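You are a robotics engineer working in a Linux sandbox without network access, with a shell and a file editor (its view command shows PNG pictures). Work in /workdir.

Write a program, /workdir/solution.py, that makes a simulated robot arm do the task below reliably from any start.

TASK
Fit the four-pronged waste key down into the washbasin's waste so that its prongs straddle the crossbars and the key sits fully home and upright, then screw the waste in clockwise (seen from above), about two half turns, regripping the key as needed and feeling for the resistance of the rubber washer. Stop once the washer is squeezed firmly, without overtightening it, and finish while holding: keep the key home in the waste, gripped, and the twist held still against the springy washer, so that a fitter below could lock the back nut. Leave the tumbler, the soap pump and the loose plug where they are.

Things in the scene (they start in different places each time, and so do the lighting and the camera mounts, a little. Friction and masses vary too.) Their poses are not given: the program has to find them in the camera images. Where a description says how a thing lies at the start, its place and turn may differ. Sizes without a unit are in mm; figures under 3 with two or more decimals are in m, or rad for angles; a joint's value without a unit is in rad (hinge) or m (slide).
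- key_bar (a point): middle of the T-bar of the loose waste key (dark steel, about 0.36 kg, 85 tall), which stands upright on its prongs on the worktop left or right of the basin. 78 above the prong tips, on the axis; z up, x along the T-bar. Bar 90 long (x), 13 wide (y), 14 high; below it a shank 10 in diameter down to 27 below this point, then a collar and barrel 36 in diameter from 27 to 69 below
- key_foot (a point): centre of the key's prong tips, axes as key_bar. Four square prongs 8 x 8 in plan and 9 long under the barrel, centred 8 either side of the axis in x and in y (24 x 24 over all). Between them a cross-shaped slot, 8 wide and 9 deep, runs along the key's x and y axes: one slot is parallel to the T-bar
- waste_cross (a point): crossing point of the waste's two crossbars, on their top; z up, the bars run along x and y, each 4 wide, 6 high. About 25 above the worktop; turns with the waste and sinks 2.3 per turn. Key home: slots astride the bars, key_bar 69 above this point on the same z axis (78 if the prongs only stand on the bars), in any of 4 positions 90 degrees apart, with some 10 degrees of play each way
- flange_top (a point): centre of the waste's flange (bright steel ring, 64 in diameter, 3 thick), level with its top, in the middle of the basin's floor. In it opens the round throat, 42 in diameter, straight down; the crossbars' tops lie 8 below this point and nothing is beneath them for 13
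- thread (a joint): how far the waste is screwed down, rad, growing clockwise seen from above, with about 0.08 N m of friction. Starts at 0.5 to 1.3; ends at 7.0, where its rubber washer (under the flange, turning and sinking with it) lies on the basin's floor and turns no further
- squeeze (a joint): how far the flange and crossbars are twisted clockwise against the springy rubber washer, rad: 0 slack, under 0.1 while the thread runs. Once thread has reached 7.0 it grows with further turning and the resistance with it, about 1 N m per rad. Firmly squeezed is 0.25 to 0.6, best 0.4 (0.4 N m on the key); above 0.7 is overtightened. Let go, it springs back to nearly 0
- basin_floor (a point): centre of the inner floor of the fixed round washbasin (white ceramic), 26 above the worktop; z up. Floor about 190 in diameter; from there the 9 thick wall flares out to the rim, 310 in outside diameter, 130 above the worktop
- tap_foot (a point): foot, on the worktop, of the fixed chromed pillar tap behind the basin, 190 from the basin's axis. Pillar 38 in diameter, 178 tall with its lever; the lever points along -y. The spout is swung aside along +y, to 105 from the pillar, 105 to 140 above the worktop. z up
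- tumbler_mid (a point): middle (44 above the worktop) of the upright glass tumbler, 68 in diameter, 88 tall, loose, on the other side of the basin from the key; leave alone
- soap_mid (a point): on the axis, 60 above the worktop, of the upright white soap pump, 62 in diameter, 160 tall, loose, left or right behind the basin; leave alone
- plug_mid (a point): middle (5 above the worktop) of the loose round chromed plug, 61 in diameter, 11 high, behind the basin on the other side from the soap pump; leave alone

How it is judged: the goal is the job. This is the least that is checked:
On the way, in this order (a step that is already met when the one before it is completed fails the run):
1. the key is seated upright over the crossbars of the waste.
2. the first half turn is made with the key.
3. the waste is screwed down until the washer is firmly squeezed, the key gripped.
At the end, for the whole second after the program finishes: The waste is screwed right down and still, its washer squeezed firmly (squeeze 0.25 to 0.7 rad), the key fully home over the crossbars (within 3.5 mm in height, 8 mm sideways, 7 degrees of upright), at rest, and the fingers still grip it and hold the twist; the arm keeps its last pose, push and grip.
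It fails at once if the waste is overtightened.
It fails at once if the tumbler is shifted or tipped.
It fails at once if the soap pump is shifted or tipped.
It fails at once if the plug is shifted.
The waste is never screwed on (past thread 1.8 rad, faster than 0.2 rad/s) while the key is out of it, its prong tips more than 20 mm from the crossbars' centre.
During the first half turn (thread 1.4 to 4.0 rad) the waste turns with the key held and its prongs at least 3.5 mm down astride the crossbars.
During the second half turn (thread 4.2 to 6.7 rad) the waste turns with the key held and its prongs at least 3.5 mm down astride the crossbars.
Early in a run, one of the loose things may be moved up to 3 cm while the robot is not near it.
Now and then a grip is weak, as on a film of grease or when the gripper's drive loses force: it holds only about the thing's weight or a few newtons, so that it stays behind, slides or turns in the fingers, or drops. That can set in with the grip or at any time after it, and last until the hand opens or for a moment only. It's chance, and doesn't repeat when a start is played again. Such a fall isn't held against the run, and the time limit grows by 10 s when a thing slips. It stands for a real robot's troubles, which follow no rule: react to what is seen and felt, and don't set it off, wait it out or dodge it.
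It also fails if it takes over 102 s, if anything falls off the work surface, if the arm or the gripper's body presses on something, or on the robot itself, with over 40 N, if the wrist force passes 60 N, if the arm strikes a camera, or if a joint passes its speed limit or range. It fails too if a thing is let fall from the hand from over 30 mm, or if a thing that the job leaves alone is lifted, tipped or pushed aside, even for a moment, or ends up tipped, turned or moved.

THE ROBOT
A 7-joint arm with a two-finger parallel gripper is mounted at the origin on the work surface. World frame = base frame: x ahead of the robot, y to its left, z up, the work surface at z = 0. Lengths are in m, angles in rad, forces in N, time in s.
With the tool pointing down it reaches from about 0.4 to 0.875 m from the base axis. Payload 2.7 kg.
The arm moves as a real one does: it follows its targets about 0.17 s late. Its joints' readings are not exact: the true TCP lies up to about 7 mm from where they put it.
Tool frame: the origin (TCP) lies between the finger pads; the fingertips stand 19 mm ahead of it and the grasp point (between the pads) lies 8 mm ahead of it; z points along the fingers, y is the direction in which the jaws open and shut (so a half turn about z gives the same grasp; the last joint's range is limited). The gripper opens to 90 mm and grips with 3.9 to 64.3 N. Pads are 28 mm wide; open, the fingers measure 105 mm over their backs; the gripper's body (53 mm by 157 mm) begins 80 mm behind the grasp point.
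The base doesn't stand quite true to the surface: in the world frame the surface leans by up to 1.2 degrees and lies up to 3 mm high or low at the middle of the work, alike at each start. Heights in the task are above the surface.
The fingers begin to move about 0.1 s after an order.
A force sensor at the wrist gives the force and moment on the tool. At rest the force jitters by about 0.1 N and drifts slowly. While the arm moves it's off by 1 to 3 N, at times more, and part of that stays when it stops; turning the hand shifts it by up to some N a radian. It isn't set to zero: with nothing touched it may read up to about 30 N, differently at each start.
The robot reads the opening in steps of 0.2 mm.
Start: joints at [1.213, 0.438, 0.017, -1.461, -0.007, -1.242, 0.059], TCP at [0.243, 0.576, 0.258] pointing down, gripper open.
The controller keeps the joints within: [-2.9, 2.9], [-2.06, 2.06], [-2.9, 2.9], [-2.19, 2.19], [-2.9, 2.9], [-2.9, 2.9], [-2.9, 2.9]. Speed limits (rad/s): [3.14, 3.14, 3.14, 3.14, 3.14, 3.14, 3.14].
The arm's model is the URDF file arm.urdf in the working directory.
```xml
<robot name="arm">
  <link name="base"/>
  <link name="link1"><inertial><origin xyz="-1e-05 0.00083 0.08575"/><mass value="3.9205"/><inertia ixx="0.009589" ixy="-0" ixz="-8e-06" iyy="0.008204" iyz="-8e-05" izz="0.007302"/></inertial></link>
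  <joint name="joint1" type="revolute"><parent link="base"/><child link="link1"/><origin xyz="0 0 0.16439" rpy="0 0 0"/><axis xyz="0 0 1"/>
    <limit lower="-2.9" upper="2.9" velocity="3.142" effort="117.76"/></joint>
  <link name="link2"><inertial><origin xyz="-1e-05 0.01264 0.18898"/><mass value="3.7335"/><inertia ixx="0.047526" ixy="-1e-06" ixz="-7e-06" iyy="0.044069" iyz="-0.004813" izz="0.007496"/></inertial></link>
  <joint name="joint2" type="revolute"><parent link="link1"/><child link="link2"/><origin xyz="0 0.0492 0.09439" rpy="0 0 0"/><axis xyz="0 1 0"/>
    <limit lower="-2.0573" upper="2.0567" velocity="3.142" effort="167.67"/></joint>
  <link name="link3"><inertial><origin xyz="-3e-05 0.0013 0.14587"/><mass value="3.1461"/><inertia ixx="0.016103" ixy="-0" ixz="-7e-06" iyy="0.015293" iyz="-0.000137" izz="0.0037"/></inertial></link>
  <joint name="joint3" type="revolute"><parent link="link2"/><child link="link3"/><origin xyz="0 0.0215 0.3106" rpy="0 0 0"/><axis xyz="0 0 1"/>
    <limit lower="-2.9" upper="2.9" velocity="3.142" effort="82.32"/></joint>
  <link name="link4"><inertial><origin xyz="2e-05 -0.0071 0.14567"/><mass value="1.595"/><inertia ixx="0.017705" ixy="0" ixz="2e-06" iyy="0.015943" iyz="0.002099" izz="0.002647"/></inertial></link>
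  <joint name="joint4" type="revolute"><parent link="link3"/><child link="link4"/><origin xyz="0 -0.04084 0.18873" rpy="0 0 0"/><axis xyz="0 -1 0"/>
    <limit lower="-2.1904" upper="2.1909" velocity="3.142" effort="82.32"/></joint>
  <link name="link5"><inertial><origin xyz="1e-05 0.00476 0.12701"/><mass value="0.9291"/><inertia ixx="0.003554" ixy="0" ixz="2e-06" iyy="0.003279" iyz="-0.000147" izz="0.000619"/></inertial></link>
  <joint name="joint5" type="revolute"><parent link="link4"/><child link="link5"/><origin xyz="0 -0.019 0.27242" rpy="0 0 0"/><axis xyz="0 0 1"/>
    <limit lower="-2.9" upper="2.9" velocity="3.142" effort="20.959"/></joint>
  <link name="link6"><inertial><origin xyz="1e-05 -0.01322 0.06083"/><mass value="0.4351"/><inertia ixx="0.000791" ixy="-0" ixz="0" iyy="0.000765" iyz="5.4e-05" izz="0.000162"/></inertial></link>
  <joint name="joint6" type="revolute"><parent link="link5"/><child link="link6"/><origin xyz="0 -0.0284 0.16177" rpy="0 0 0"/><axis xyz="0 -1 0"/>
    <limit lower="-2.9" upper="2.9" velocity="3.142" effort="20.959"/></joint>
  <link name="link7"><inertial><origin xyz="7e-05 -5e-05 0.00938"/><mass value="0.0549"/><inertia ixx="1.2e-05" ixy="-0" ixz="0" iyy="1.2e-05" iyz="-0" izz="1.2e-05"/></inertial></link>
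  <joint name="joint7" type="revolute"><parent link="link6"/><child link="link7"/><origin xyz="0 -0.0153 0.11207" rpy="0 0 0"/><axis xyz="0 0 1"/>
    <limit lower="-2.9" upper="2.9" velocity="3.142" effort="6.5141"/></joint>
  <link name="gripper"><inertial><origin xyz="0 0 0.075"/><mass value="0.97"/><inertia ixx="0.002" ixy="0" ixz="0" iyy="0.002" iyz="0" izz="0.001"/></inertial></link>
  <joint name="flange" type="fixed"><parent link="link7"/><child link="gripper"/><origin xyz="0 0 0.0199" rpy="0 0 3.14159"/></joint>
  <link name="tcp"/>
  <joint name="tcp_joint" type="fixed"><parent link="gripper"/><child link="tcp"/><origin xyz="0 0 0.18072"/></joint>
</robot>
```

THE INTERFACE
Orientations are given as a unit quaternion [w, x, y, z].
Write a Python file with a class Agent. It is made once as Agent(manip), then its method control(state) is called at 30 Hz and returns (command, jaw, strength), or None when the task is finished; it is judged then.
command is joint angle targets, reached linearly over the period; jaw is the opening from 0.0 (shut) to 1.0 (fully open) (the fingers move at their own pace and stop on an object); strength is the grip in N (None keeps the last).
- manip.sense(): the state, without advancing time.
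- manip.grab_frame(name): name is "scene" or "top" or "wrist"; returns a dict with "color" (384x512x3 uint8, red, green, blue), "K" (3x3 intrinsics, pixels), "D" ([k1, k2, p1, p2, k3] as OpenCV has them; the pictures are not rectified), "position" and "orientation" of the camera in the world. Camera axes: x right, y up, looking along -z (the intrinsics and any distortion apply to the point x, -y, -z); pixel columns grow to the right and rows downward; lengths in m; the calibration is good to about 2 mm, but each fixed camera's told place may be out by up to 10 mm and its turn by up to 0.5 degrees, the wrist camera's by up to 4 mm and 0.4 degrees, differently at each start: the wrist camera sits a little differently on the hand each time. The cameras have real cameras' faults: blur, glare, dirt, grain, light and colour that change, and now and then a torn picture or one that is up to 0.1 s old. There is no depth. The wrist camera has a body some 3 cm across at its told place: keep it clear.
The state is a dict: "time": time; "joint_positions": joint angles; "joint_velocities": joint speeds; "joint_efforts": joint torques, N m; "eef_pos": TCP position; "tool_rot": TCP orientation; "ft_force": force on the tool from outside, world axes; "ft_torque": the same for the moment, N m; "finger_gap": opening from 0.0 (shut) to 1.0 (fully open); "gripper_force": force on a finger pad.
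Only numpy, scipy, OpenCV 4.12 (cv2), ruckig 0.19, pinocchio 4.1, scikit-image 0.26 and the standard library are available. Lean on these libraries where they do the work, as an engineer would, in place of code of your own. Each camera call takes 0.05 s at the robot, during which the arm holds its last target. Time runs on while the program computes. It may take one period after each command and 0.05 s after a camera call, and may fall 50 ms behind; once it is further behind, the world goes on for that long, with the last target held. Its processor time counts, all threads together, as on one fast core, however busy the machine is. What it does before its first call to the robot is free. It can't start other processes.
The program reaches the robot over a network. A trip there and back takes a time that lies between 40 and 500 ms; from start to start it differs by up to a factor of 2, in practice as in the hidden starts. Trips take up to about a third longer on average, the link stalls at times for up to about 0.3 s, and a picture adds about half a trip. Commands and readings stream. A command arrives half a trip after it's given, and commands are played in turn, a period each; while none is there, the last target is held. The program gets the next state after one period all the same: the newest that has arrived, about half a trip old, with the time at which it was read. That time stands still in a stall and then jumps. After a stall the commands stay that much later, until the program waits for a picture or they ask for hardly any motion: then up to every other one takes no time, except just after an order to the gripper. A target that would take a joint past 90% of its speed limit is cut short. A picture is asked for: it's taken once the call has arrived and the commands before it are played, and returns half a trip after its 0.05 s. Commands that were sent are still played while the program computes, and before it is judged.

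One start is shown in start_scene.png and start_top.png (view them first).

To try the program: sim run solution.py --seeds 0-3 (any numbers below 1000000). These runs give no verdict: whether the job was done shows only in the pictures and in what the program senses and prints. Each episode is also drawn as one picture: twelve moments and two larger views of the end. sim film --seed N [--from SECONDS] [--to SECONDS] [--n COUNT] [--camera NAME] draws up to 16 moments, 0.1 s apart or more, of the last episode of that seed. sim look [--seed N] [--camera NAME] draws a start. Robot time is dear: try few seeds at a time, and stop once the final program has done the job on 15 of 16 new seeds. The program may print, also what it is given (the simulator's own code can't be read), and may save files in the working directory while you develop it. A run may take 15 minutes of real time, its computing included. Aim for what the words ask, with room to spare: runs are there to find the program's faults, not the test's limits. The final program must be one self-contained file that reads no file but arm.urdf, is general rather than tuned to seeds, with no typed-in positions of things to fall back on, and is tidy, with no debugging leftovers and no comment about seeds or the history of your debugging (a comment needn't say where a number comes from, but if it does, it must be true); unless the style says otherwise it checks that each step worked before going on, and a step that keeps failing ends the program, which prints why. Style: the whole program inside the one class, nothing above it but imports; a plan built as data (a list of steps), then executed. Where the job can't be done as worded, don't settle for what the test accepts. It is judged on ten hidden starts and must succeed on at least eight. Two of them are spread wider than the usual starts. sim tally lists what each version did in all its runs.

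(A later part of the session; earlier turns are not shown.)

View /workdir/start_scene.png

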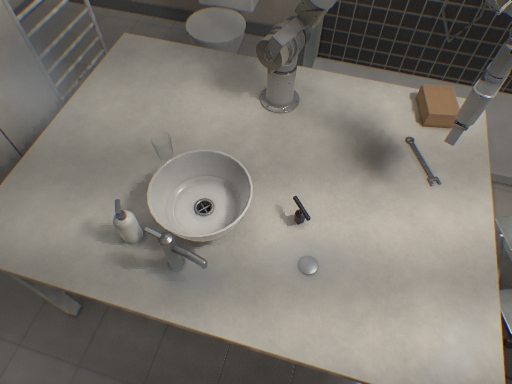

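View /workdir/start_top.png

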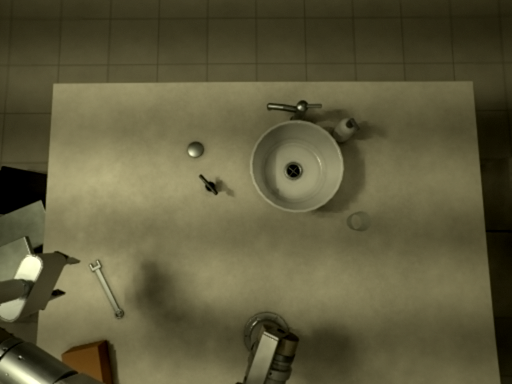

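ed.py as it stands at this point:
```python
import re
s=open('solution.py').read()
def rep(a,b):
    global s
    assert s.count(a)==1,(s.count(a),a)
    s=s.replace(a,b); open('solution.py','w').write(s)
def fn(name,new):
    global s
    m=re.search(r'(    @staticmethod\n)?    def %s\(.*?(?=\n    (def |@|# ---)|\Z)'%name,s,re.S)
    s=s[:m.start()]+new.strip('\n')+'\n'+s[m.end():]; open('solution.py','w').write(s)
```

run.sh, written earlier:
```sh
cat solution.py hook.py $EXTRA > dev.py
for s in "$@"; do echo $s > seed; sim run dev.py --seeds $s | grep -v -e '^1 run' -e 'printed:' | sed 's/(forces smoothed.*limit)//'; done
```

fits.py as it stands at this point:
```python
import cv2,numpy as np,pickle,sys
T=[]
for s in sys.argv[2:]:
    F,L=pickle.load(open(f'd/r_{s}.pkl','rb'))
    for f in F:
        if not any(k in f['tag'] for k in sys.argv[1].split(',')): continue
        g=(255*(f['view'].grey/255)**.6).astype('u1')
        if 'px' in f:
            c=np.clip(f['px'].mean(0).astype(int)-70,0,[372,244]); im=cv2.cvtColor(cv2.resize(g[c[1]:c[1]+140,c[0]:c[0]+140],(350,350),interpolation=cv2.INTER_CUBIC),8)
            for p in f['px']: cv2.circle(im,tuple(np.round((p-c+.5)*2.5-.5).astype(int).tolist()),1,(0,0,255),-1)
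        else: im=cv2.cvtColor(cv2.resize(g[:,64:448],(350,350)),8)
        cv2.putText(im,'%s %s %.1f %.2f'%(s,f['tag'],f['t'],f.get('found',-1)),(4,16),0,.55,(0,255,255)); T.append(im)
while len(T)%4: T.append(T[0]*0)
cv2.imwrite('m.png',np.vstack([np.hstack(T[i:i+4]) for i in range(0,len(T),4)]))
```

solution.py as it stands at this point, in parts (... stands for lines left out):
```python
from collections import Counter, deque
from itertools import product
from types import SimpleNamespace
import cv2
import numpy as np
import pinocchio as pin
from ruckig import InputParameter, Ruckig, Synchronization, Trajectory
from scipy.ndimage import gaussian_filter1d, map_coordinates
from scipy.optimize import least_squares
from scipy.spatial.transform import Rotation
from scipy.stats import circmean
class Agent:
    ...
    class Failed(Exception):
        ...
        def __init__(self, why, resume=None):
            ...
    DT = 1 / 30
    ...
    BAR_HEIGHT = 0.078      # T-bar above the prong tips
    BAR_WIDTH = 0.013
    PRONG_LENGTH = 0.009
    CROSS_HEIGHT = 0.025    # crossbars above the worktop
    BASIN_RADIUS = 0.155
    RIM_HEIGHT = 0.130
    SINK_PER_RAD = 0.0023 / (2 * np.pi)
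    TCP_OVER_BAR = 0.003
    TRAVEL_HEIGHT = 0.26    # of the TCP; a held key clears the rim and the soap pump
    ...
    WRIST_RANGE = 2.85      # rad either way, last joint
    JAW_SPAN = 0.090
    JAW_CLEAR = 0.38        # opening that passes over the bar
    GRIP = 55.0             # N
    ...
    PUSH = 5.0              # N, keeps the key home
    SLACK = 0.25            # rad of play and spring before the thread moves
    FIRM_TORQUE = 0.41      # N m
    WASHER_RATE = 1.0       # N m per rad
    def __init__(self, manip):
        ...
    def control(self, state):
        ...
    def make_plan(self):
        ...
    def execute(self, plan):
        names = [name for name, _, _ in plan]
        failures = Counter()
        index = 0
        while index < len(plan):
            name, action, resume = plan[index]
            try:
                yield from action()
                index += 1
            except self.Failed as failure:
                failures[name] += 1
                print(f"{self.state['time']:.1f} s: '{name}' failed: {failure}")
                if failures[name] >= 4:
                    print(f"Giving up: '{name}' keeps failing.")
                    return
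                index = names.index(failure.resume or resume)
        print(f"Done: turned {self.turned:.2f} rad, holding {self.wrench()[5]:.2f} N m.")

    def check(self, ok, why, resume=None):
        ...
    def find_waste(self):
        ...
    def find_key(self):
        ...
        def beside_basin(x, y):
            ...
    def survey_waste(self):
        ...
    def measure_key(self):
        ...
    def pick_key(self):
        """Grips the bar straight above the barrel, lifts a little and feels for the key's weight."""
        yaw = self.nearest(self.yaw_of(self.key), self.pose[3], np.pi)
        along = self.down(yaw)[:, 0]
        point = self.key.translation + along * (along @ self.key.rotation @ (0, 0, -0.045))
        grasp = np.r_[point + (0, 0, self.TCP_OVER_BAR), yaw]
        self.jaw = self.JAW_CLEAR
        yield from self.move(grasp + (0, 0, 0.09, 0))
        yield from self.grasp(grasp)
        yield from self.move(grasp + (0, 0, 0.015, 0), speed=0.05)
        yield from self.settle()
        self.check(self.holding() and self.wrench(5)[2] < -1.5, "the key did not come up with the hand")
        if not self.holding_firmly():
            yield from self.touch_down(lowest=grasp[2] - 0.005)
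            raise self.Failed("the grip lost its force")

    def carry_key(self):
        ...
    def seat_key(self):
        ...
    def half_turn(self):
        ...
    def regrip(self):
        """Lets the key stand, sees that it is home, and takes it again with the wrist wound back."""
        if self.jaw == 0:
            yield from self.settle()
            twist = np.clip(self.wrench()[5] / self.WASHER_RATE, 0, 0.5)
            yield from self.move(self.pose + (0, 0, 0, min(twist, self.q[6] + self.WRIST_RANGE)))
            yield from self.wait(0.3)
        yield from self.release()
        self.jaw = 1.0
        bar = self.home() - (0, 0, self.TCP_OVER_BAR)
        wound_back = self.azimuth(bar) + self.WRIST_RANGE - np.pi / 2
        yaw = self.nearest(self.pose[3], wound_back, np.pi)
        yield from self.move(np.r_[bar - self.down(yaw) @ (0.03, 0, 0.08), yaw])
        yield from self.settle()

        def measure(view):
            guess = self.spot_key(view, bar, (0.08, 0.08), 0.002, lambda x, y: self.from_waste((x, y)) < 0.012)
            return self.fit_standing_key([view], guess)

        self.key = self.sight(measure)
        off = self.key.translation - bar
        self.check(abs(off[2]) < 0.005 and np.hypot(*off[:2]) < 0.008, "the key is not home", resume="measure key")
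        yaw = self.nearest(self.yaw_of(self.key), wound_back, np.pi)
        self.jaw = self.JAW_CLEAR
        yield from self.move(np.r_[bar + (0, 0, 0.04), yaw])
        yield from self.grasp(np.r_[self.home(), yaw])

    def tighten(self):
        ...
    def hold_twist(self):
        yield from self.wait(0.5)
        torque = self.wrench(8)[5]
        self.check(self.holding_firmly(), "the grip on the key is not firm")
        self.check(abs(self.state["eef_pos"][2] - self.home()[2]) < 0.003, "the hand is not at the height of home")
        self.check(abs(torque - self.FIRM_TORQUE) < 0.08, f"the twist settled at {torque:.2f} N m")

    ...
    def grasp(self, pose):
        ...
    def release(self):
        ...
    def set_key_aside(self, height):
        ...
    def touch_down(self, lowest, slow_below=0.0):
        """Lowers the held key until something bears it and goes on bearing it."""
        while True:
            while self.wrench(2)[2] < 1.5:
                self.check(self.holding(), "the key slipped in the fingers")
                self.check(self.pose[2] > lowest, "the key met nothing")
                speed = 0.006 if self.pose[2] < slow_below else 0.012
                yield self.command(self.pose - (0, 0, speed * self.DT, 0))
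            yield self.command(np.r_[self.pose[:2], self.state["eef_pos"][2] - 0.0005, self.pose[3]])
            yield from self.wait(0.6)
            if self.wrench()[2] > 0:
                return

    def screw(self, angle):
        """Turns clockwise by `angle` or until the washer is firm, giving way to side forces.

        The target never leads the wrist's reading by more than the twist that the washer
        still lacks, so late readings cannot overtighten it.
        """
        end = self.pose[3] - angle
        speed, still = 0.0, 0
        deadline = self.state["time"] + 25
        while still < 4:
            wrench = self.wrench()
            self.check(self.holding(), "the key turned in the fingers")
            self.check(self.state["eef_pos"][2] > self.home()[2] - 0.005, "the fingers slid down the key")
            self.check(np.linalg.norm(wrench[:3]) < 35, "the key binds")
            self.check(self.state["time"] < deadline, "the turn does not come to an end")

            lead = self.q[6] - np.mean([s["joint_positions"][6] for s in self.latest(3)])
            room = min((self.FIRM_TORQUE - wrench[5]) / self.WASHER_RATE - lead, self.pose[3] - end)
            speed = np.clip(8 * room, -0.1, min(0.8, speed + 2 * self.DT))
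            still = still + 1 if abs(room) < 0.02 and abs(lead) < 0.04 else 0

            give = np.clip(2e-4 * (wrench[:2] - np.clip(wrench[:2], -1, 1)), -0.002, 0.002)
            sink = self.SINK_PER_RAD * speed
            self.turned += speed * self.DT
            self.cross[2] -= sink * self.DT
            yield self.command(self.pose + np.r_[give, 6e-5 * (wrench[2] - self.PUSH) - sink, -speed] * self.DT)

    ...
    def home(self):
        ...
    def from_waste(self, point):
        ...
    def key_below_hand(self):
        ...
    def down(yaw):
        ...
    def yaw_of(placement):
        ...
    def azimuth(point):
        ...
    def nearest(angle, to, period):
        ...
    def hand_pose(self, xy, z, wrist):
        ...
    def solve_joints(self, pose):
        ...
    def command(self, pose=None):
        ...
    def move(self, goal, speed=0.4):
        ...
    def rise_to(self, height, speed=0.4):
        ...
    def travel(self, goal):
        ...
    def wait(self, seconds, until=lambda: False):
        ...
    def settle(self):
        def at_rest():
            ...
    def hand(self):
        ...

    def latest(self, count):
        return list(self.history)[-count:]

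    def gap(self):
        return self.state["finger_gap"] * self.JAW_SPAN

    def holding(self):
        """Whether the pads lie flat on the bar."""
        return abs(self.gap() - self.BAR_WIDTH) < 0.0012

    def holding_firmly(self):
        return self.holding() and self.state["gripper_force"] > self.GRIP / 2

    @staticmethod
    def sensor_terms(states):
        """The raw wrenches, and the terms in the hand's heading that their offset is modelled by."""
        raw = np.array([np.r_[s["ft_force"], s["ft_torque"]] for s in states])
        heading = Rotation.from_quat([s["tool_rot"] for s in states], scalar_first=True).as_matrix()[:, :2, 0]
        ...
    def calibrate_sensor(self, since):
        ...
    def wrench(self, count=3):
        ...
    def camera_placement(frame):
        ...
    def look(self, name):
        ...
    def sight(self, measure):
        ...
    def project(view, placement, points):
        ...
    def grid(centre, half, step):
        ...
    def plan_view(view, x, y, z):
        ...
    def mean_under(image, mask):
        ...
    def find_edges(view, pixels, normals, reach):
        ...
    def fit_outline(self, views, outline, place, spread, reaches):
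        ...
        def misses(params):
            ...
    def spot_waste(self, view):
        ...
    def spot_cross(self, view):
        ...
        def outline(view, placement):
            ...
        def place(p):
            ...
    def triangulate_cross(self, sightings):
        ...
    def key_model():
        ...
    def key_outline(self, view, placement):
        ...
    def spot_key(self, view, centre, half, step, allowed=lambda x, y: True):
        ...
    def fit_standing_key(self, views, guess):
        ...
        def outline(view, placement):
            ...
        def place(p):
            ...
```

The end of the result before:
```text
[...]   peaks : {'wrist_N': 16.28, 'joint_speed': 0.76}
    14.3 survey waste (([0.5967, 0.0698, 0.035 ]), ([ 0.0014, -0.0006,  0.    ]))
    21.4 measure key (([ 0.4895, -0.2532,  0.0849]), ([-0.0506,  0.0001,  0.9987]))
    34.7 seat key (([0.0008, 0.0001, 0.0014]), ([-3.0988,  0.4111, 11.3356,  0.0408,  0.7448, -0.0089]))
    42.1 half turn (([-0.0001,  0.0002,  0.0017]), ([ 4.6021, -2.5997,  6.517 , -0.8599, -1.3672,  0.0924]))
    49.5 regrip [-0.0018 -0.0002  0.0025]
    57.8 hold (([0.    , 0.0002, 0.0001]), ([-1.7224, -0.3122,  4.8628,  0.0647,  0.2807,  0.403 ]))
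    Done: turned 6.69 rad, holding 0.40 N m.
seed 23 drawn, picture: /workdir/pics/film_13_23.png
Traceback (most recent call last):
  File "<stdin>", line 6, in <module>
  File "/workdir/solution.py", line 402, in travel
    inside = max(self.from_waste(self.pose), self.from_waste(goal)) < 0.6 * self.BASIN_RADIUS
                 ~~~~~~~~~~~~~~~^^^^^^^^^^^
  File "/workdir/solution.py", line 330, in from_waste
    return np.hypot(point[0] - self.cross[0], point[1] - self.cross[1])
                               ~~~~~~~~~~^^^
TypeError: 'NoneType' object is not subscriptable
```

```bash
cd /workdir; python3 - <<'E'
from ed import *
rep("abs(off[2]) < 0.005","abs(off[2]) < 0.006")
rep("self.home()[2]) < 0.003","self.home()[2]) < 0.004")
from solution import *
import pickle
f0=pickle.load(open('d/start_9152.pkl','rb'))
a=Agent(SimpleNamespace(sense=lambda:f0['st'],grab_frame=lambda n:f0[n])); a.cross=np.array([.5,0,.03])
for xy,z in [((.34,.21),.08),((.28,.18),.2),((.62,.5),.26),((.68,.55),.2),((.5,0),.1)]:
    Q=np.array([c[0] for c in a.travel(a.hand_pose(xy,z,1))]); t=a.data.oMf[a.tcp]; print(a.q.round(2),t.translation.round(4),t.rotation[:,2].round(3),np.abs(np.diff(Q,axis=0)).max()*30)
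for s in (15,23):
    F,L=pickle.load(open(f'd/r_{s}.pkl','rb')); X=np.array([(l[1]['joint_positions'][6],l[3][5]) for l in L if l[0]=='tighten' and l[3][5]>.15]); print('washer rate',np.polyfit(*X.T,1)[0])
E
python3 plot.py d/r_15.pkl 22 100 m1.png
cat > inj.py <<'E'

_B=Agent
class Agent(_B):
    once=True
    def seat_key(s):
        sd=open('seed').read().strip()
        if s.once and sd=='40':      # key leaves the hand over the waste
            s.once=False
            for i,c in enumerate(_B.seat_key(s)): yield (c[0],.2,c[2]) if 40<i<50 else c
        else: yield from _B.seat_key(s)
    def pick_key(s):
        if s.once and open('seed').read().strip()=='41':   # key held 8 mm off along its bar
            s.once=False; s.key=s.key*pin.SE3(np.eye(3),np.array([.008,0,.004]))
        yield from _B.pick_key(s)
E
EXTRA=inj.py bash run.sh 40 41
```

View /workdir/m1.png

```text
[ 0.61  0.31  0.02 -2.17  0.02 -0.73  0.97] [0.3402 0.2101 0.0801] [-0.063 -0.023 -0.998] 1.1639519458360836
[ 0.63  0.    0.02 -2.17  0.03 -1.06  0.96] [0.2802 0.1801 0.2002] [-0.083 -0.034 -0.996] 0.939632628972974
[ 0.71  0.81  0.02 -0.83 -0.01 -1.5   1.01] [0.62 0.5  0.26] [ 0. -0. -1.] 1.7154723758230217
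[ 0.71  1.08  0.02 -0.45 -0.01 -1.61  1.  ] [0.68 0.55 0.2 ] [-0.  0. -1.] 1.7887242591769115
[ 0.05  0.39  0.02 -1.97 -0.01 -0.78  1.01] [ 0.5 -0.   0.1] [-0.  0. -1.] 1.7550859037622735
washer rate 0.9208601306483183
washer rate 0.9031080847679321
seed 40: ran (69.43 s, 0.96 s of it while the program computed)
  peaks : {'wrist_N': 17.16, 'joint_speed': 0.7}
    13.7 survey waste (([0.5801, 0.0193, 0.0279]), ([0.0008, 0.0031, 0.    ]))
    20.4 measure key (([0.3967, 0.3642, 0.0803]), ([ 0.0041, -0.0118,  0.9999]))
    29.4 s: 'seat key' failed: the key slipped in the fingers
    34.0 measure key (([0.5781, 0.0186, 0.0982]), ([-0.0017,  0.0029,  1.    ]))
    45.3 seat key (([0.0008, 0.0002, 0.0014]), ([-2.9987,  0.7903, 11.8573,  0.1857,  0.788 , -0.0055]))
    52.8 half turn (([0.0002, 0.0002, 0.0018]), ([ 4.9581, -2.0484,  3.5027, -0.7158, -1.3785,  0.0958]))
    60.0 regrip [-0.0021 -0.0005  0.0014]
    68.0 hold (([ 0.0005, -0.    ,  0.0001]), ([-1.5194, -1.011 ,  9.9546, -0.1966,  0.3938,  0.4112]))
    Done: turned 6.97 rad, holding 0.41 N m.
seed 40 drawn, picture: /workdir/pics/film_14_40.png
seed 41: ran (82.27 s, 0.96 s of it while the program computed)
  peaks : {'wrist_N': 18.72, 'joint_speed': 0.81}
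    14.6 survey waste (([ 0.5749, -0.0178,  0.0334]), ([-0.0014, -0.0002,  0.    ]))
    21.7 measure key (([0.57  , 0.2085, 0.0893]), ([-0.0492,  0.0052,  0.9988]))
    40.7 s: 'seat key' failed: the key stopped 21 mm short of home
    45.6 measure key (([0.5817, 0.0381, 0.113 ]), ([-0.0126, -0.0009,  0.9999]))
    58.5 seat key (([ 0.0012, -0.0003, -0.0001]), ([-2.6635,  0.4723, 11.1561,  0.1557,  0.4829, -0.0062]))
    66.2 half turn (([-0.0008, -0.0004, -0.0001]), ([-0.6771,  1.3406,  6.4032,  0.4731,  0.1572,  0.0819]))
    73.7 regrip [-0.0021 -0.0005  0.0023]
    80.8 hold (([-0.    ,  0.0002,  0.0002]), ([-0.6109, -0.6146,  9.4506, -0.0437,  0.2795,  0.3993]))
    Done: turned 6.76 rad, holding 0.40 N m.
seed 41 drawn, picture: /workdir/pics/film_15_41.png
```

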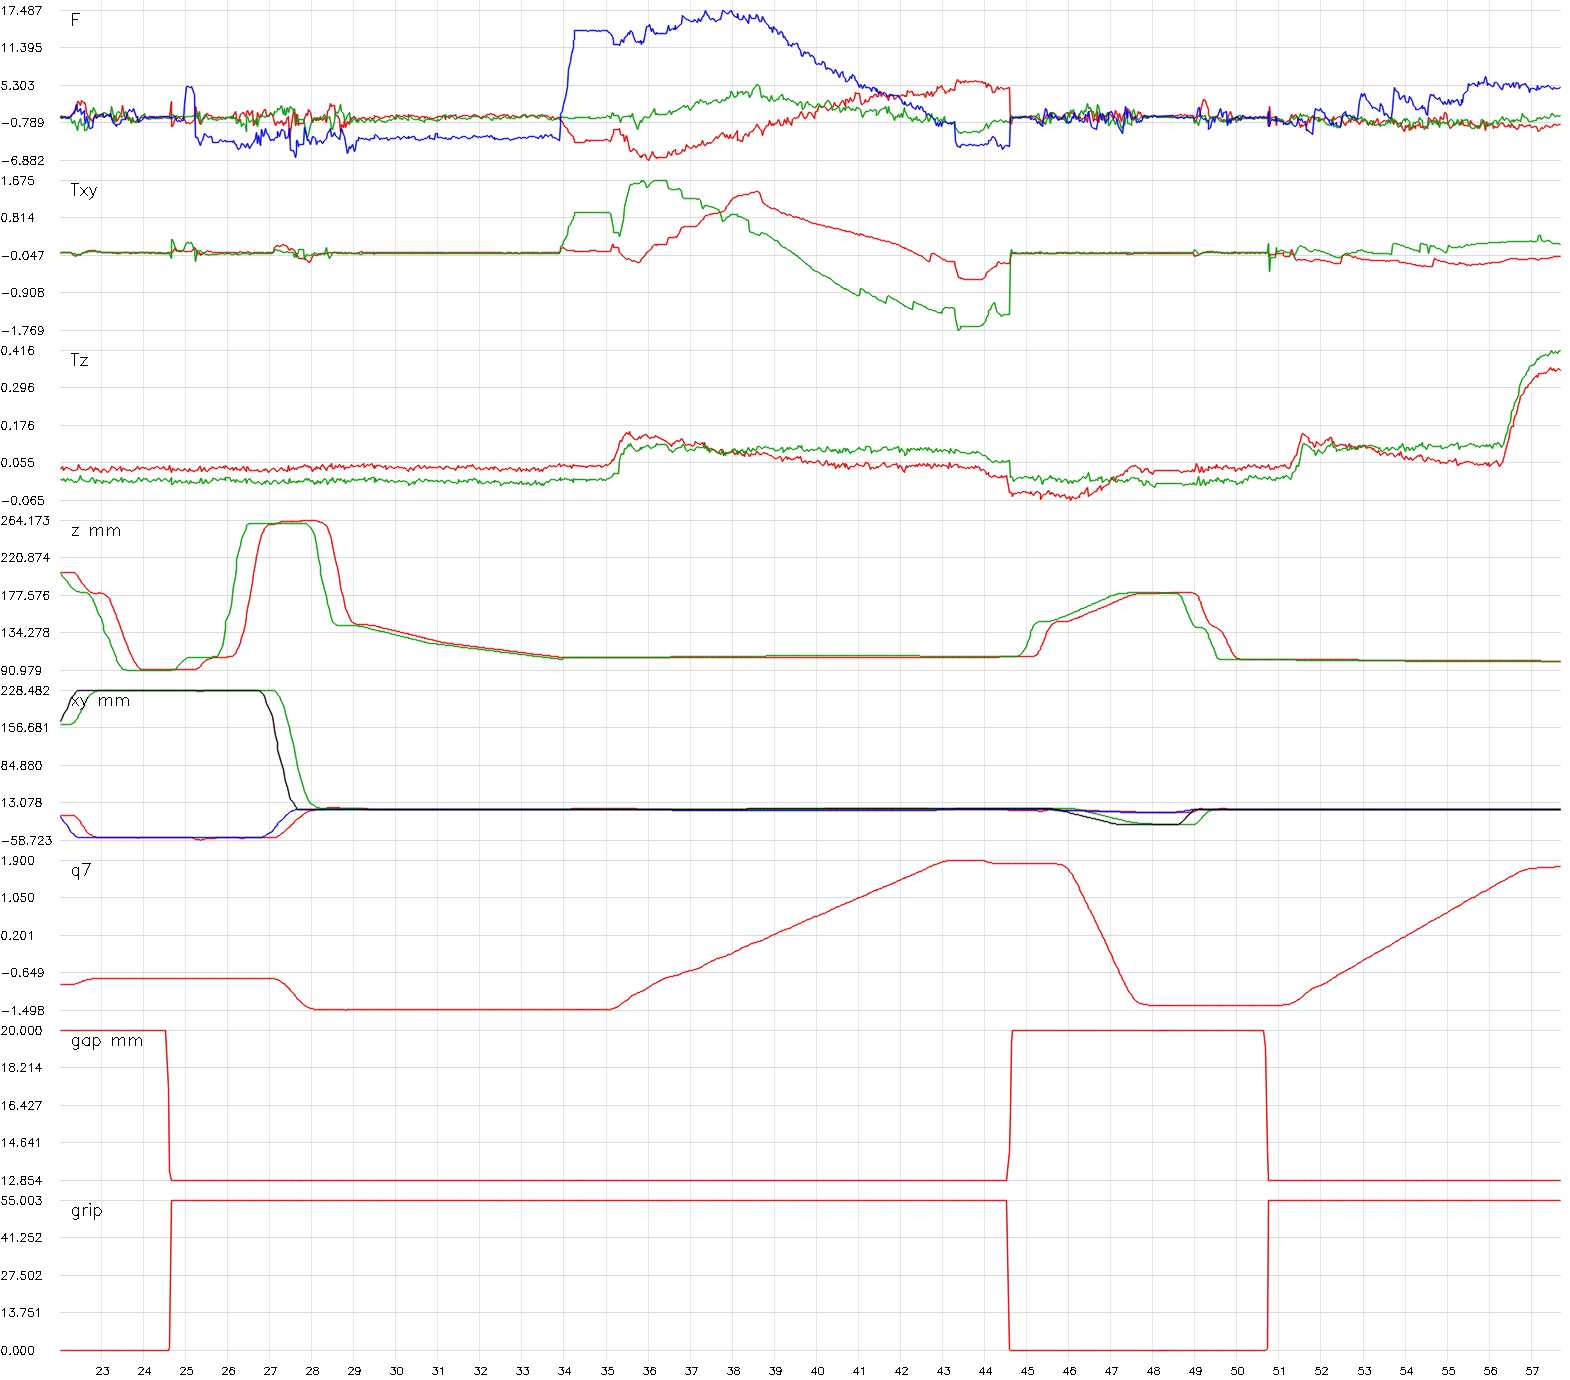

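```bash
cd /workdir; python3 - <<'E'
from ed import *
rep('''        point = self.key.translation + along * (along @ self.key.rotation @ (0, 0, -0.045))
        grasp = np.r_[point + (0, 0''','''        lean = np.clip(along @ self.key.rotation @ (0, 0, -0.045), -0.0012, 0.0012)
        grasp = np.r_[self.key.translation + lean * along + (0, 0''')
fn('holding','''
    def holding(self):
        return self.BAR_WIDTH / 2 < self.gap() < 2 * self.BAR_WIDTH

    def pads_flat(self):
        return abs(self.gap() - self.BAR_WIDTH) < 0.0012
''')
rep('return self.holding() and self.state','return self.pads_flat() and self.state')
rep('self.holding(), "the key turned','self.pads_flat(), "the key turned')
rep('"the key slipped in the fingers"','"the key slipped out of the fingers"')
rep('''        print(f"Done: turned {self.turned:.2f} rad, holding {self.wrench()[5]:.2f} N m.")''','''        wrench = self.wrench(8)
        print(f"Done: turned {self.turned:.2f} rad, holding {wrench[5]:.2f} N m with a push of {wrench[2]:.0f} N.")''')
E
cat solution.py; awk 'length>120' solution.py; sim run solution.py --seeds 100-103
```

```text
from collections import Counter, deque
from itertools import product
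from types import SimpleNamespace

import cv2
import numpy as np
import pinocchio as pin
from ruckig import InputParameter, Ruckig, Synchronization, Trajectory
from scipy.ndimage import gaussian_filter1d, map_coordinates
from scipy.optimize import least_squares
from scipy.spatial.transform import Rotation
from scipy.stats import circmean


class Agent:
    """Seats the waste key in the basin's waste and screws the waste down onto its washer.

    A hand pose is (x, y, z, yaw) of the TCP, pointing down. Steps are generators that
    yield one command per period and raise Failed when their check does not hold.
    """

    class Failed(Exception):
        """A step did not work; `resume` names the step to go on from, if not the planned one."""

        def __init__(self, why, resume=None):
            super().__init__(why)
            self.resume = resume

    DT = 1 / 30

    # Geometry, m
    BAR_HEIGHT = 0.078      # T-bar above the prong tips
    BAR_WIDTH = 0.013
    PRONG_LENGTH = 0.009
    CROSS_HEIGHT = 0.025    # crossbars above the worktop
    BASIN_RADIUS = 0.155
    RIM_HEIGHT = 0.130
    SINK_PER_RAD = 0.0023 / (2 * np.pi)
    TCP_OVER_BAR = 0.003
    TRAVEL_HEIGHT = 0.26    # of the TCP; a held key clears the rim and the soap pump

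    # Hand
    WRIST_RANGE = 2.85      # rad either way, last joint
    JAW_SPAN = 0.090
    JAW_CLEAR = 0.38        # opening that passes over the bar
    GRIP = 55.0             # N

    # Screwing
    PUSH = 5.0              # N, keeps the key home
    SLACK = 0.25            # rad of play and spring before the thread moves
    FIRM_TORQUE = 0.41      # N m
    WASHER_RATE = 1.0       # N m per rad

    def __init__(self, manip):
        cv2.setNumThreads(1)
        self.manip = manip
        self.model = pin.buildModelFromUrdf("arm.urdf")
        self.data = self.model.createData()
        self.tcp = self.model.getFrameId("tcp")
        self.key_parts = self.key_model()

        self.state = manip.sense()
        self.history = deque(maxlen=900)
        self.q = np.array(self.state["joint_positions"])
        hand = self.hand()
        self.pose = np.r_[hand.translation, self.yaw_of(hand)]
        self.jaw = self.JAW_CLEAR

        self.mount = hand.actInv(self.camera_placement(manip.grab_frame("wrist")))
        self.camera_shift = np.zeros(3)  # correction of the wrist camera's place, tool frame
        self.bias = None                 # force sensor's offset against the hand's heading
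        self.cross = None                # crossing point of the crossbars
        self.cross_yaw = None
        self.key = None                  # pose of the free key's bar
        self.turned = 0.0

        self.program = self.execute(self.make_plan())

    def control(self, state):
        self.state = state
        if not self.history or state["time"] > self.history[-1]["time"]:
            self.history.append(state)
        return next(self.program, None)

    # ------------------------------------------------------------------ plan

    def make_plan(self):
        """Each step: its name, its action, and the step to resume from when it fails."""
        return [
            ("find waste", self.find_waste, "find waste"),
            ("find key", self.find_key, "find key"),
            ("survey waste", self.survey_waste, "survey waste"),
            ("measure key", self.measure_key, "measure key"),
            ("pick key", self.pick_key, "measure key"),
            ("carry key", self.carry_key, "measure key"),
            ("seat key", self.seat_key, "measure key"),
            ("half turn", self.half_turn, "regrip"),
            ("regrip", self.regrip, "regrip"),
            ("tighten", self.tighten, "regrip"),
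            ("hold", self.hold_twist, "regrip"),
        ]

    def execute(self, plan):
        names = [name for name, _, _ in plan]
        failures = Counter()
        index = 0
        while index < len(plan):
            name, action, resume = plan[index]
            try:
                yield from action()
                index += 1
            except self.Failed as failure:
                failures[name] += 1
                print(f"{self.state['time']:.1f} s: '{name}' failed: {failure}")
                if failures[name] >= 4:
                    print(f"Giving up: '{name}' keeps failing.")
                    return
                index = names.index(failure.resume or resume)
        wrench = self.wrench(8)
        print(f"Done: turned {self.turned:.2f} rad, holding {wrench[5]:.2f} N m with a push of {wrench[2]:.0f} N.")

    def check(self, ok, why, resume=None):
        if not ok:
            raise self.Failed(why, resume)

    # ----------------------------------------------------------------- steps

    def find_waste(self):
        yield from self.wait(0.1)
        self.cross = np.r_[self.spot_waste(self.look("top")), self.CROSS_HEIGHT]

    def find_key(self):
        yield from self.wait(0.1)

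        def beside_basin(x, y):
            dx, dy = x - self.cross[0], y - self.cross[1]
            return (np.hypot(dx, dy) > self.BASIN_RADIUS) & (np.abs(dy) > dx)

        self.key = self.spot_key(self.look("top"), (0.52, 0, self.BAR_HEIGHT), (0.28, 0.58), 0.003, beside_basin)

    def survey_waste(self):
        """Looks at the crossbars from all round, which also calibrates camera and force sensor."""
        yield from self.travel(self.hand_pose(self.cross[:2], self.TRAVEL_HEIGHT, -self.WRIST_RANGE))
        stations = [(0.055, -1), (-0.055, -1), (0, -1 / 3), (0, 1 / 3), (0, 1)]
        sightings = []
        for aside, turn in stations:
            yield from self.move(self.hand_pose(self.cross[:2] + (0, aside), 0.12, turn * self.WRIST_RANGE))
            yield from self.settle()
            sightings.append(self.sight(self.spot_cross))
            self.cross[:2] = np.mean([s.point[:2] for s in sightings], axis=0)
        self.triangulate_cross(sightings)
        self.calibrate_sensor(since=sightings[1].time)

    def measure_key(self):
        """Measures the standing key from either side of its bar."""
        yield from self.release()
        self.jaw = 1.0
        yaw = self.nearest(self.yaw_of(self.key), self.azimuth(self.key.translation) + 0.6, np.pi)
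        yield from self.travel(np.r_[self.key.translation - self.down(yaw) @ (0.05, 0.04, 0.115), yaw])
        yield from self.settle()
        first = self.look("wrist")
        self.key = self.fit_standing_key([first], self.spot_key(first, self.key.translation, (0.11, 0.11), 0.002))

        yaw = self.nearest(self.yaw_of(self.key), (yaw + self.azimuth(self.key.translation)) / 2, np.pi)
        yield from self.move(np.r_[self.key.translation - self.down(yaw) @ (0.05, -0.06, 0.115), yaw])
        yield from self.settle()
        self.key = self.sight(lambda view: self.fit_standing_key([first, view], self.key))

    def pick_key(self):
        """Grips the bar straight above the barrel, lifts a little and feels for the key's weight."""
        yaw = self.nearest(self.yaw_of(self.key), self.pose[3], np.pi)
        along = self.down(yaw)[:, 0]
        lean = np.clip(along @ self.key.rotation @ (0, 0, -0.045), -0.0012, 0.0012)
        grasp = np.r_[self.key.translation + lean * along + (0, 0, self.TCP_OVER_BAR), yaw]
        self.jaw = self.JAW_CLEAR
        yield from self.move(grasp + (0, 0, 0.09, 0))
        yield from self.grasp(grasp)
        yield from self.move(grasp + (0, 0, 0.015, 0), speed=0.05)
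        yield from self.settle()
        self.check(self.holding() and self.wrench(5)[2] < -1.5, "the key did not come up with the hand")
        if not self.holding_firmly():
            yield from self.touch_down(lowest=grasp[2] - 0.005)
            raise self.Failed("the grip lost its force")

    def carry_key(self):
        """Brings the key over the waste, slots in line with the crossbars and the wrist wound back."""
        yaw = self.nearest(self.cross_yaw, self.azimuth(self.cross) + self.WRIST_RANGE - np.pi / 4, np.pi / 2)
        for command in self.travel(np.r_[self.home() + (0, 0, 0.038), yaw]):
            if self.holding():
                self.key = self.key_below_hand()
            yield command
        self.check(self.holding(), "the key was lost on the way")

    def seat_key(self):
        """Lowers the key until it stops; only astride the bars does it get down far enough."""
        home, yaw = self.home(), self.pose[3]
        for offset in 0.0025 * np.array([(0, 0), (1, 0), (-1, 0), (0, 1), (0, -1)]):
            yield from self.move(np.r_[home[:2] + self.down(yaw)[:2, :2] @ offset, self.pose[2:]])
            yield from self.wait(0.4)
            self.key = self.key_below_hand()
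            yield from self.touch_down(lowest=home[2] - 0.008, slow_below=home[2] + 0.018)
            stop = self.state["eef_pos"][2]
            short = stop - home[2]
            if short < self.PRONG_LENGTH / 2:
                return
            on_the_bars = abs(short - self.PRONG_LENGTH) < 0.003
            if not on_the_bars:
                break
            yield from self.rise_to(stop + 0.007, speed=0.03)
        yield from self.set_key_aside(stop + 0.025)
        raise self.Failed(f"the key stopped {short * 1000:.0f} mm short of home")

    def half_turn(self):
        yield from self.screw(np.pi + self.SLACK)
        self.check(self.wrench(8)[5] > 0.03, "the thread's drag is not felt")

    def regrip(self):
        """Lets the key stand, sees that it is home, and takes it again with the wrist wound back."""
        if self.jaw == 0:
            yield from self.settle()
            twist = np.clip(self.wrench()[5] / self.WASHER_RATE, 0, 0.5)
            yield from self.move(self.pose + (0, 0, 0, min(twist, self.q[6] + self.WRIST_RANGE)))
            yield from self.wait(0.3)
        yield from self.release()
        self.jaw = 1.0
        bar = self.home() - (0, 0, self.TCP_OVER_BAR)
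        wound_back = self.azimuth(bar) + self.WRIST_RANGE - np.pi / 2
        yaw = self.nearest(self.pose[3], wound_back, np.pi)
        yield from self.move(np.r_[bar - self.down(yaw) @ (0.03, 0, 0.08), yaw])
        yield from self.settle()

        def measure(view):
            guess = self.spot_key(view, bar, (0.08, 0.08), 0.002, lambda x, y: self.from_waste((x, y)) < 0.012)
            return self.fit_standing_key([view], guess)

        self.key = self.sight(measure)
        off = self.key.translation - bar
        self.check(abs(off[2]) < 0.006 and np.hypot(*off[:2]) < 0.008, "the key is not home", resume="measure key")
        yaw = self.nearest(self.yaw_of(self.key), wound_back, np.pi)
        self.jaw = self.JAW_CLEAR
        yield from self.move(np.r_[bar + (0, 0, 0.04), yaw])
        yield from self.grasp(np.r_[self.home(), yaw])

    def tighten(self):
        yield from self.screw(self.WRIST_RANGE - self.q[6])
        self.check(self.wrench()[5] > self.FIRM_TORQUE - 0.06, "the wrist ran out before the washer was firm")

    def hold_twist(self):
        yield from self.wait(0.5)
        torque = self.wrench(8)[5]
        self.check(self.holding_firmly(), "the grip on the key is not firm")
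        self.check(abs(self.state["eef_pos"][2] - self.home()[2]) < 0.004, "the hand is not at the height of home")
        self.check(abs(torque - self.FIRM_TORQUE) < 0.08, f"the twist settled at {torque:.2f} N m")

    # ------------------------------------------------------- contact actions

    def grasp(self, pose):
        yield from self.move(pose, speed=0.12)
        yield from self.settle()
        self.bias[0] += self.wrench(4)
        self.jaw = 0.0
        yield from self.wait(1.5, until=self.holding_firmly)
        self.check(self.holding_firmly(), "the grip on the key is not firm")

    def release(self):
        """Opens a shut hand and lifts it clear of the bar."""
        if self.jaw == 0:
            self.jaw = self.JAW_CLEAR
            yield from self.wait(1.5, until=lambda: self.state["finger_gap"] > 0.8 * self.JAW_CLEAR)
            yield from self.rise_to(self.pose[2] + 0.04)

    def set_key_aside(self, height):
        """Stands the key on the basin's floor for a fresh grip, and reads the crossbars' turn again."""
        yield from self.rise_to(height, speed=0.05)
        yield from self.move(self.pose + (0, 0.06, 0, 0), speed=0.1)
        yield from self.settle()
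        self.key = self.key_below_hand()
        yield from self.touch_down(lowest=self.home()[2])
        yield from self.release()
        yield from self.move(np.r_[self.home() + (0, 0, 0.06), 0])
        yield from self.settle()
        self.cross_yaw = self.sight(self.spot_cross).yaw

    def touch_down(self, lowest, slow_below=0.0):
        """Lowers the held key until something bears it and goes on bearing it."""
        while True:
            while self.wrench(2)[2] < 1.5:
                self.check(self.holding(), "the key slipped out of the fingers")
                self.check(self.pose[2] > lowest, "the key met nothing")
                speed = 0.006 if self.pose[2] < slow_below else 0.012
                yield self.command(self.pose - (0, 0, speed * self.DT, 0))
            yield self.command(np.r_[self.pose[:2], self.state["eef_pos"][2] - 0.0005, self.pose[3]])
            yield from self.wait(0.6)
            if self.wrench()[2] > 0:
                return

    def screw(self, angle):
        """Turns clockwise by `angle` or until the washer is firm, giving way to side forces.

        The target never leads the wrist's reading by more than the twist that the washer
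        still lacks, so late readings cannot overtighten it.
        """
        end = self.pose[3] - angle
        speed, still = 0.0, 0
        deadline = self.state["time"] + 25
        while still < 4:
            wrench = self.wrench()
            self.check(self.pads_flat(), "the key turned in the fingers")
            self.check(self.state["eef_pos"][2] > self.home()[2] - 0.005, "the fingers slid down the key")
            self.check(np.linalg.norm(wrench[:3]) < 35, "the key binds")
            self.check(self.state["time"] < deadline, "the turn does not come to an end")

            lead = self.q[6] - np.mean([s["joint_positions"][6] for s in self.latest(3)])
            room = min((self.FIRM_TORQUE - wrench[5]) / self.WASHER_RATE - lead, self.pose[3] - end)
            speed = np.clip(8 * room, -0.1, min(0.8, speed + 2 * self.DT))
            still = still + 1 if abs(room) < 0.02 and abs(lead) < 0.04 else 0

            give = np.clip(2e-4 * (wrench[:2] - np.clip(wrench[:2], -1, 1)), -0.002, 0.002)
            sink = self.SINK_PER_RAD * speed
            self.turned += speed * self.DT
            self.cross[2] -= sink * self.DT
            yield self.command(self.pose + np.r_[give, 6e-5 * (wrench[2] - self.PUSH) - sink, -speed] * self.DT)

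    # ---------------------------------------------------------------- places

    def home(self):
        """The TCP's position when it holds the key fully home."""
< truncated lines 328-448 >
...in states], scalar_first=True).as_matrix()[:, :2, 0]
        return raw, np.column_stack([np.ones(len(states)), heading])

    def calibrate_sensor(self, since):
        raw, terms = self.sensor_terms([s for s in self.history if s["time"] >= since])
        self.bias = np.linalg.lstsq(terms, raw, rcond=None)[0]

    def wrench(self, count=3):
        """Outside force and moment on the hand, averaged over the last readings."""
        raw, terms = self.sensor_terms(self.latest(count))
        return (raw - terms @ self.bias).mean(axis=0)

    # -------------------------------------------------------------- pictures

    @staticmethod
    def camera_placement(frame):
        """The camera's told placement, with OpenCV's axes."""
        rotation = Rotation.from_quat(frame["orientation"], scalar_first=True).as_matrix()
        return pin.SE3(rotation * (1, -1, -1), np.array(frame["position"]))

    def look(self, name):
        frame = self.manip.grab_frame(name)
        camera = self.camera_placement(frame)
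        view = SimpleNamespace(grey=frame["color"].astype(np.float32).mean(axis=2), K=frame["K"], D=frame["D"],
                               origin=camera.translation.copy(), axes=camera.rotation.copy())
        if name == "wrist":
            view.hand, view.gap = camera * self.mount.inverse(), self.gap()
            view.origin += view.hand.rotation @ self.camera_shift
        return view

    def sight(self, measure):
        """Applies `measure` to a wrist picture, and to a second one if the first is spoilt."""
        try:
            return measure(self.look("wrist"))
        except self.Failed:
            return measure(self.look("wrist"))

    @staticmethod
    def project(view, placement, points):
        local = (points @ placement.rotation.T + placement.translation - view.origin) @ view.axes
        return cv2.projectPoints(local, np.zeros(3), np.zeros(3), view.K, view.D)[0][:, 0]

    @staticmethod
    def grid(centre, half, step):
        return np.meshgrid(*(c + step * np.arange(-round(h / step), round(h / step) + 1) for c, h in zip(centre, half)))

    @staticmethod
    def plan_view(view, x, y, z):
        """Log brightness of a picture, resampled on the level grid (x, y) at height z."""
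        step = x[0, 1] - x[0, 0]
        to_camera = view.axes.T @ np.column_stack([(step, 0, 0), (0, step, 0), (x[0, 0], y[0, 0], z) - view.origin])
        maps = cv2.initUndistortRectifyMap(view.K, view.D, np.linalg.inv(to_camera), np.eye(3),
                                           x.shape[::-1], cv2.CV_32FC1)
        return cv2.remap(np.log(view.grey + 6), *maps, cv2.INTER_LINEAR, borderMode=cv2.BORDER_REPLICATE)

    @staticmethod
    def mean_under(image, mask):
        return cv2.filter2D(image, -1, (mask / mask.sum()).astype(np.float32))

    @staticmethod
    def find_edges(view, pixels, normals, reach):
        """The sharpest dark-to-bright step along each normal, and whether it is a clear one."""
        along = np.arange(-reach, reach + 0.01, 0.25)
        lines = pixels[:, None] + along[:, None] * normals[:, None]
        profile = np.sqrt(map_coordinates(view.grey, (lines[..., 1], lines[..., 0]), order=1, mode="nearest") + 6)
        slope = 4 * gaussian_filter1d(profile, 3, axis=1, order=1, mode="nearest")
        best = (slope * (1 - 0.3 * (along / reach) ** 2)).argmax(axis=1)
        rows = np.arange(len(pixels))
        return lines[rows, best], slope[rows, best] > 0.2

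    def fit_outline(self, views, outline, place, spread, reaches):
        """Moves a model until its outline lies on the pictures' edges.

        `place` maps parameters, expected within `spread` of zero, to a placement;
        `outline` gives a view's model points and their dark-to-bright image normals.
        Returns the placement and the share of the outline found in the worst picture.
        """
        def misses(params):
            placement = place(params)
            return [((self.project(view, placement, points) - edges) * normals).sum(axis=1)[clear] + params[-1]
                    for view, points, normals, edges, clear in matches]

        spread = np.r_[spread, 0.5]  # the last parameter is how far glare shifts all edges, in pixels
        params = np.zeros(len(spread))
        for reach in reaches:
            matches = []
            for view in views:
                points, normals = outline(view, place(params))
                self.check(len(points) >= 12, "too little of the outline is in view")
                pixels = self.project(view, place(params), points)
                matches.append((view, points, normals, *self.find_edges(view, pixels, normals, reach)))
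            params = least_squares(lambda p: np.concatenate([*misses(p), p / spread]), params,
                                   x_scale=spread, loss="soft_l1", f_scale=0.7, max_nfev=12).x
        found = min((np.abs(miss) < 1.5).sum() / len(match[1]) for miss, match in zip(misses(params), matches))
        return place(params), found

    # ------------------------------------------------------ seeing the waste

    def spot_waste(self, view):
        """The dark hole that has the basin's rim all round it."""
        step = 0.003
        x, y = self.grid((0.6, 0), (0.35, 0.5), step)
        u, v = self.grid((0, 0), (0.165, 0.165), step)
        radius, bearing = np.hypot(u, v), np.arctan2(v, u)
        floor = self.plan_view(view, x, y, self.CROSS_HEIGHT)
        hole = self.mean_under(floor, np.abs(radius - 0.048) < 0.012) - self.mean_under(floor, radius < 0.024)

        top = self.plan_view(view, x, y, self.RIM_HEIGHT)
        slope = cv2.Sobel(top, -1, 1, 0) + 1j * cv2.Sobel(top, -1, 0, 1)
        edge = slope ** 2 / (np.abs(slope) ** 2 + 0.1)
        band = np.abs(radius - (self.BASIN_RADIUS - 0.004)) < 0.007
        radial = band * np.exp(2j * bearing) / band.sum()
        rim = cv2.filter2D(edge.real, -1, radial.real) + cv2.filter2D(edge.imag, -1, radial.imag)

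        score = hole.clip(0) * cv2.dilate(rim, np.ones((5, 5))).clip(0)
        self.check(score.max() > 0.15, "no waste in sight")
        return x.flat[score.argmax()], y.flat[score.argmax()]

    def spot_cross(self, view):
        """The bright crossbars in the dark throat, where they appear at their expected height."""
        step = 0.001
        x, y = self.grid(self.cross, (0.06, 0.06), step)
        u, v = self.grid((0, 0), (0.016, 0.016), step)
        image = self.plan_view(view, x, y, self.cross[2])
        yaws = np.radians(np.arange(0, 90, 7.5))
        scores = []
        for yaw in yaws:
            arms = []
            for quarter in range(4):
                w = (u + 1j * v) * np.exp(-1j * (yaw + quarter * np.pi / 2))
                arm = (w.real > 0.004) & (np.abs(w) < 0.015)
                bright = self.mean_under(image, arm & (np.abs(w.imag) < 0.0016))
                arms += [bright - self.mean_under(image, arm & (side * w.imag > 0.004)) for side in (1, -1)]
            scores.append((np.min(arms, axis=0) + np.mean(arms, axis=0)) / 2)
        turn, row, col = np.unravel_index(np.argmax(scores), np.shape(scores))
        start = np.array([x[row, col], y[row, col], self.cross[2]])

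        flanks = [((r + 0.002j * side) * arm, r * arm)
                  for r in np.linspace(0.005, 0.014, 7) for side in (1, -1) for arm in (1, 1j, -1, -1j)]
        points, middles = (np.column_stack([w.real, w.imag, 0 * w.real]) for w in np.array(flanks).T)

        def outline(view, placement):
            inward = self.project(view, placement, middles) - self.project(view, placement, points)
            return points, inward / np.linalg.norm(inward, axis=1, keepdims=True)

        def place(p):
            return pin.SE3(pin.rpy.rpyToMatrix(0, 0, yaws[turn] + p[2]), start + (p[0], p[1], 0))

        cross, found = self.fit_outline([view], outline, place, (0.005, 0.005, 0.2), (4, 3))
        self.check(found > 0.7 and np.max(scores) > 0.25, "the crossbars are not in sight")
        return SimpleNamespace(point=cross.translation, yaw=self.yaw_of(cross), view=view, time=self.state["time"])

    def triangulate_cross(self, sightings):
        """Solves for the crossing point and for the camera's sideways shift on the hand."""
        rows, values = [], []
        for s in sightings:
            ray = s.point - s.view.origin
            across = np.column_stack([np.eye(2), -ray[:2] / ray[2]])
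            rows.append(np.hstack([across, -across @ s.view.hand.rotation[:, :2]]))
            values.append(across @ s.point)
        rows, values = np.vstack(rows), np.concatenate(values)
        solution = np.linalg.lstsq(rows, values, rcond=None)[0]
        miss = np.abs(rows @ solution - values).max()
        self.check(miss < 0.0015, f"the views of the crossbars disagree by {miss * 1000:.1f} mm")
        self.cross = solution[:3]
        self.cross_yaw = circmean([s.yaw for s in sightings], high=np.pi / 2)
        self.camera_shift[:2] += solution[3:]

    # -------------------------------------------------------- seeing the key

    @staticmethod
    def key_model():
        """Corner points of the rounded bar and of the collar; the barrel mirrors its surroundings."""
        ball = np.array([np.divide(p, np.linalg.norm(p)) for p in product((-1, 0, 1), repeat=3) if any(p)])
        core = np.array(list(product((-0.0405, 0.0405), (-0.002, 0.002), (-0.0025, 0.0025))))
        bar = (core[:, None] + 0.0045 * ball).reshape(-1, 3)
        collar = np.array([(0.0175 * np.cos(a), 0.0175 * np.sin(a), z)
                           for a in np.radians(np.arange(0, 360, 10)) for z in (-0.033, -0.039)])
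        return [bar, collar]

    def key_outline(self, view, placement):
        """Points on the key's silhouette that the hand leaves in sight, with outward normals."""
        fingers = [np.array([(x, side * (view.gap / 2 + y), z)
                             for z, half, thick in ((0.02, 0.015, 0.009), (-0.07, 0.02, 0.024))
                             for x in (-half, half) for y in (0, thick)]) for side in (1, -1)]
        body = np.array(list(product((-0.02, 0.03), (-0.06, 0.06), (-0.07,))))
        shapes = [self.project(view, placement, part).astype(np.float32) for part in self.key_parts]
        shapes += [self.project(view, view.hand, part).astype(np.float32) for part in (*fingers, body)]
        corners = [cv2.convexHull(shape, returnPoints=False)[:, 0] for shape in shapes]
        hulls = [shape[index] for shape, index in zip(shapes, corners)]

        points, normals = [], []
        for part, shape, index, own in zip(self.key_parts, shapes, corners, hulls):
            loop = np.r_[index, index[0]]
            sides = np.diff(shape[loop], axis=0)
            lengths = np.linalg.norm(sides, axis=1)
            starts = np.r_[0, np.cumsum(lengths)]
            for distance in np.arange(0, starts[-1], 2.0):
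                i = np.searchsorted(starts, distance, side="right") - 1
                share = (distance - starts[i]) / lengths[i]
                pixel = (shape[loop[i]] + share * sides[i]).tolist()
                if all(hull is own or cv2.pointPolygonTest(hull, pixel, True) < -1 for hull in hulls):
                    points.append((1 - share) * part[loop[i]] + share * part[loop[i + 1]])
                    normals.append(np.array([sides[i, 1], -sides[i, 0]]) / lengths[i])
        return np.reshape(points, (-1, 3)), np.reshape(normals, (-1, 2))

    def spot_key(self, view, centre, half, step, allowed=lambda x, y: True):
        """Rough pose of the standing key: a dark bar of the right length over a dark barrel."""
        x, y = self.grid(centre, half, step)
        u, v = self.grid((0, 0), (0.066, 0.066), step)
        top, low = self.plan_view(view, x, y, centre[2]), self.plan_view(view, x, y, centre[2] - 0.045)
        radius = np.hypot(u, v)
        barrel = self.mean_under(low, np.abs(radius - 0.04) < 0.007) - self.mean_under(low, radius < 0.017)
        yaws = np.radians(np.arange(0, 180, 10))
        scores = []
        for yaw in yaws:
            contrasts = []
            for end in (1, -1):
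                w = end * (u + 1j * v) * np.exp(-1j * yaw)
                arm, on_line = np.abs(w.real - 0.0325) < 0.0105, np.abs(w.imag) < 0.005
                dark = self.mean_under(top, arm & on_line)
                around = [arm & (np.abs(w.imag - side) < 0.004) for side in (-0.016, 0.016)]
                around.append(on_line & (np.abs(w.real - 0.057) < 0.006))
                contrasts += [self.mean_under(top, mask) - dark for mask in around]
            bar = (np.mean(contrasts, axis=0) + np.min(contrasts, axis=0)) / 2
            scores.append(np.minimum(bar, 1.5 * barrel))
        scores = np.array(scores) * allowed(x, y)
        self.check(scores.max() > 0.3, "no standing key in sight")
        turn, row, col = np.unravel_index(scores.argmax(), scores.shape)
        return pin.SE3(pin.rpy.rpyToMatrix(0, 0, yaws[turn]), np.array([x[row, col], y[row, col], centre[2]]))

    def fit_standing_key(self, views, guess):
        """The key's exact pose. Against the dark waste only the ends of its bar stand out."""
        hidden = 0.022 if self.from_waste(guess.translation) < 0.04 else 0

        def outline(view, placement):
            points, normals = self.key_outline(view, placement)
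            keep = np.abs(points[:, 0]) >= hidden
            return points[keep], normals[keep]

        def place(p):
            return pin.SE3(pin.rpy.rpyToMatrix(p[3], p[4], self.yaw_of(guess) + p[5]), guess.translation + p[:3])

        key, found = self.fit_outline(views, outline, place, (0.01, 0.01, 0.005, 0.01, 0.01, 0.2), (9, 5, 3))
        self.check(found > 0.6, "the key's outline does not match")
        return key
seed 100: ran (58.99 s, 0.82 s of it while the program computed)
  peaks (forces smoothed over 0.04 s; joint_speed as a share of its limit): {'wrist_N': 18.14, 'joint_speed': 0.7}
  printed:
    Done: turned 6.43 rad, holding 0.40 N m with a push of 5 N.
seed 101: ran (54.68 s, 0.84 s of it while the program computed)
  peaks (forces smoothed over 0.04 s; joint_speed as a share of its limit): {'wrist_N': 19.57, 'joint_speed': 0.72}
  printed:
    Done: turned 6.99 rad, holding 0.40 N m with a push of 8 N.
seed 102: ran (61.38 s, 1.01 s of it while the program computed)
  peaks (forces smoothed over 0.04 s; joint_speed as a share of its limit): {'wrist_N': 14.86, 'joint_speed': 0.74}
  printed:
    Done: turned 7.13 rad, holding 0.40 N m with a push of 9 N.
seed 103: ran (62.38 s, 0.91 s of it while the program computed)
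  peaks (forces smoothed over 0.04 s; joint_speed as a share of its limit): {'wrist_N': 19.83, 'joint_speed': 0.67}
  printed:
    Done: turned 7.20 rad, holding 0.40 N m with a push of 6 N.
seed 100 drawn, picture: /workdir/pics/film_19_100.png
seed 101 drawn, picture: /workdir/pics/film_19_101.png
seed 102 drawn, picture: /workdir/pics/film_19_102.png
seed 103 drawn, picture: /workdir/pics/film_19_103.png
4 run
```

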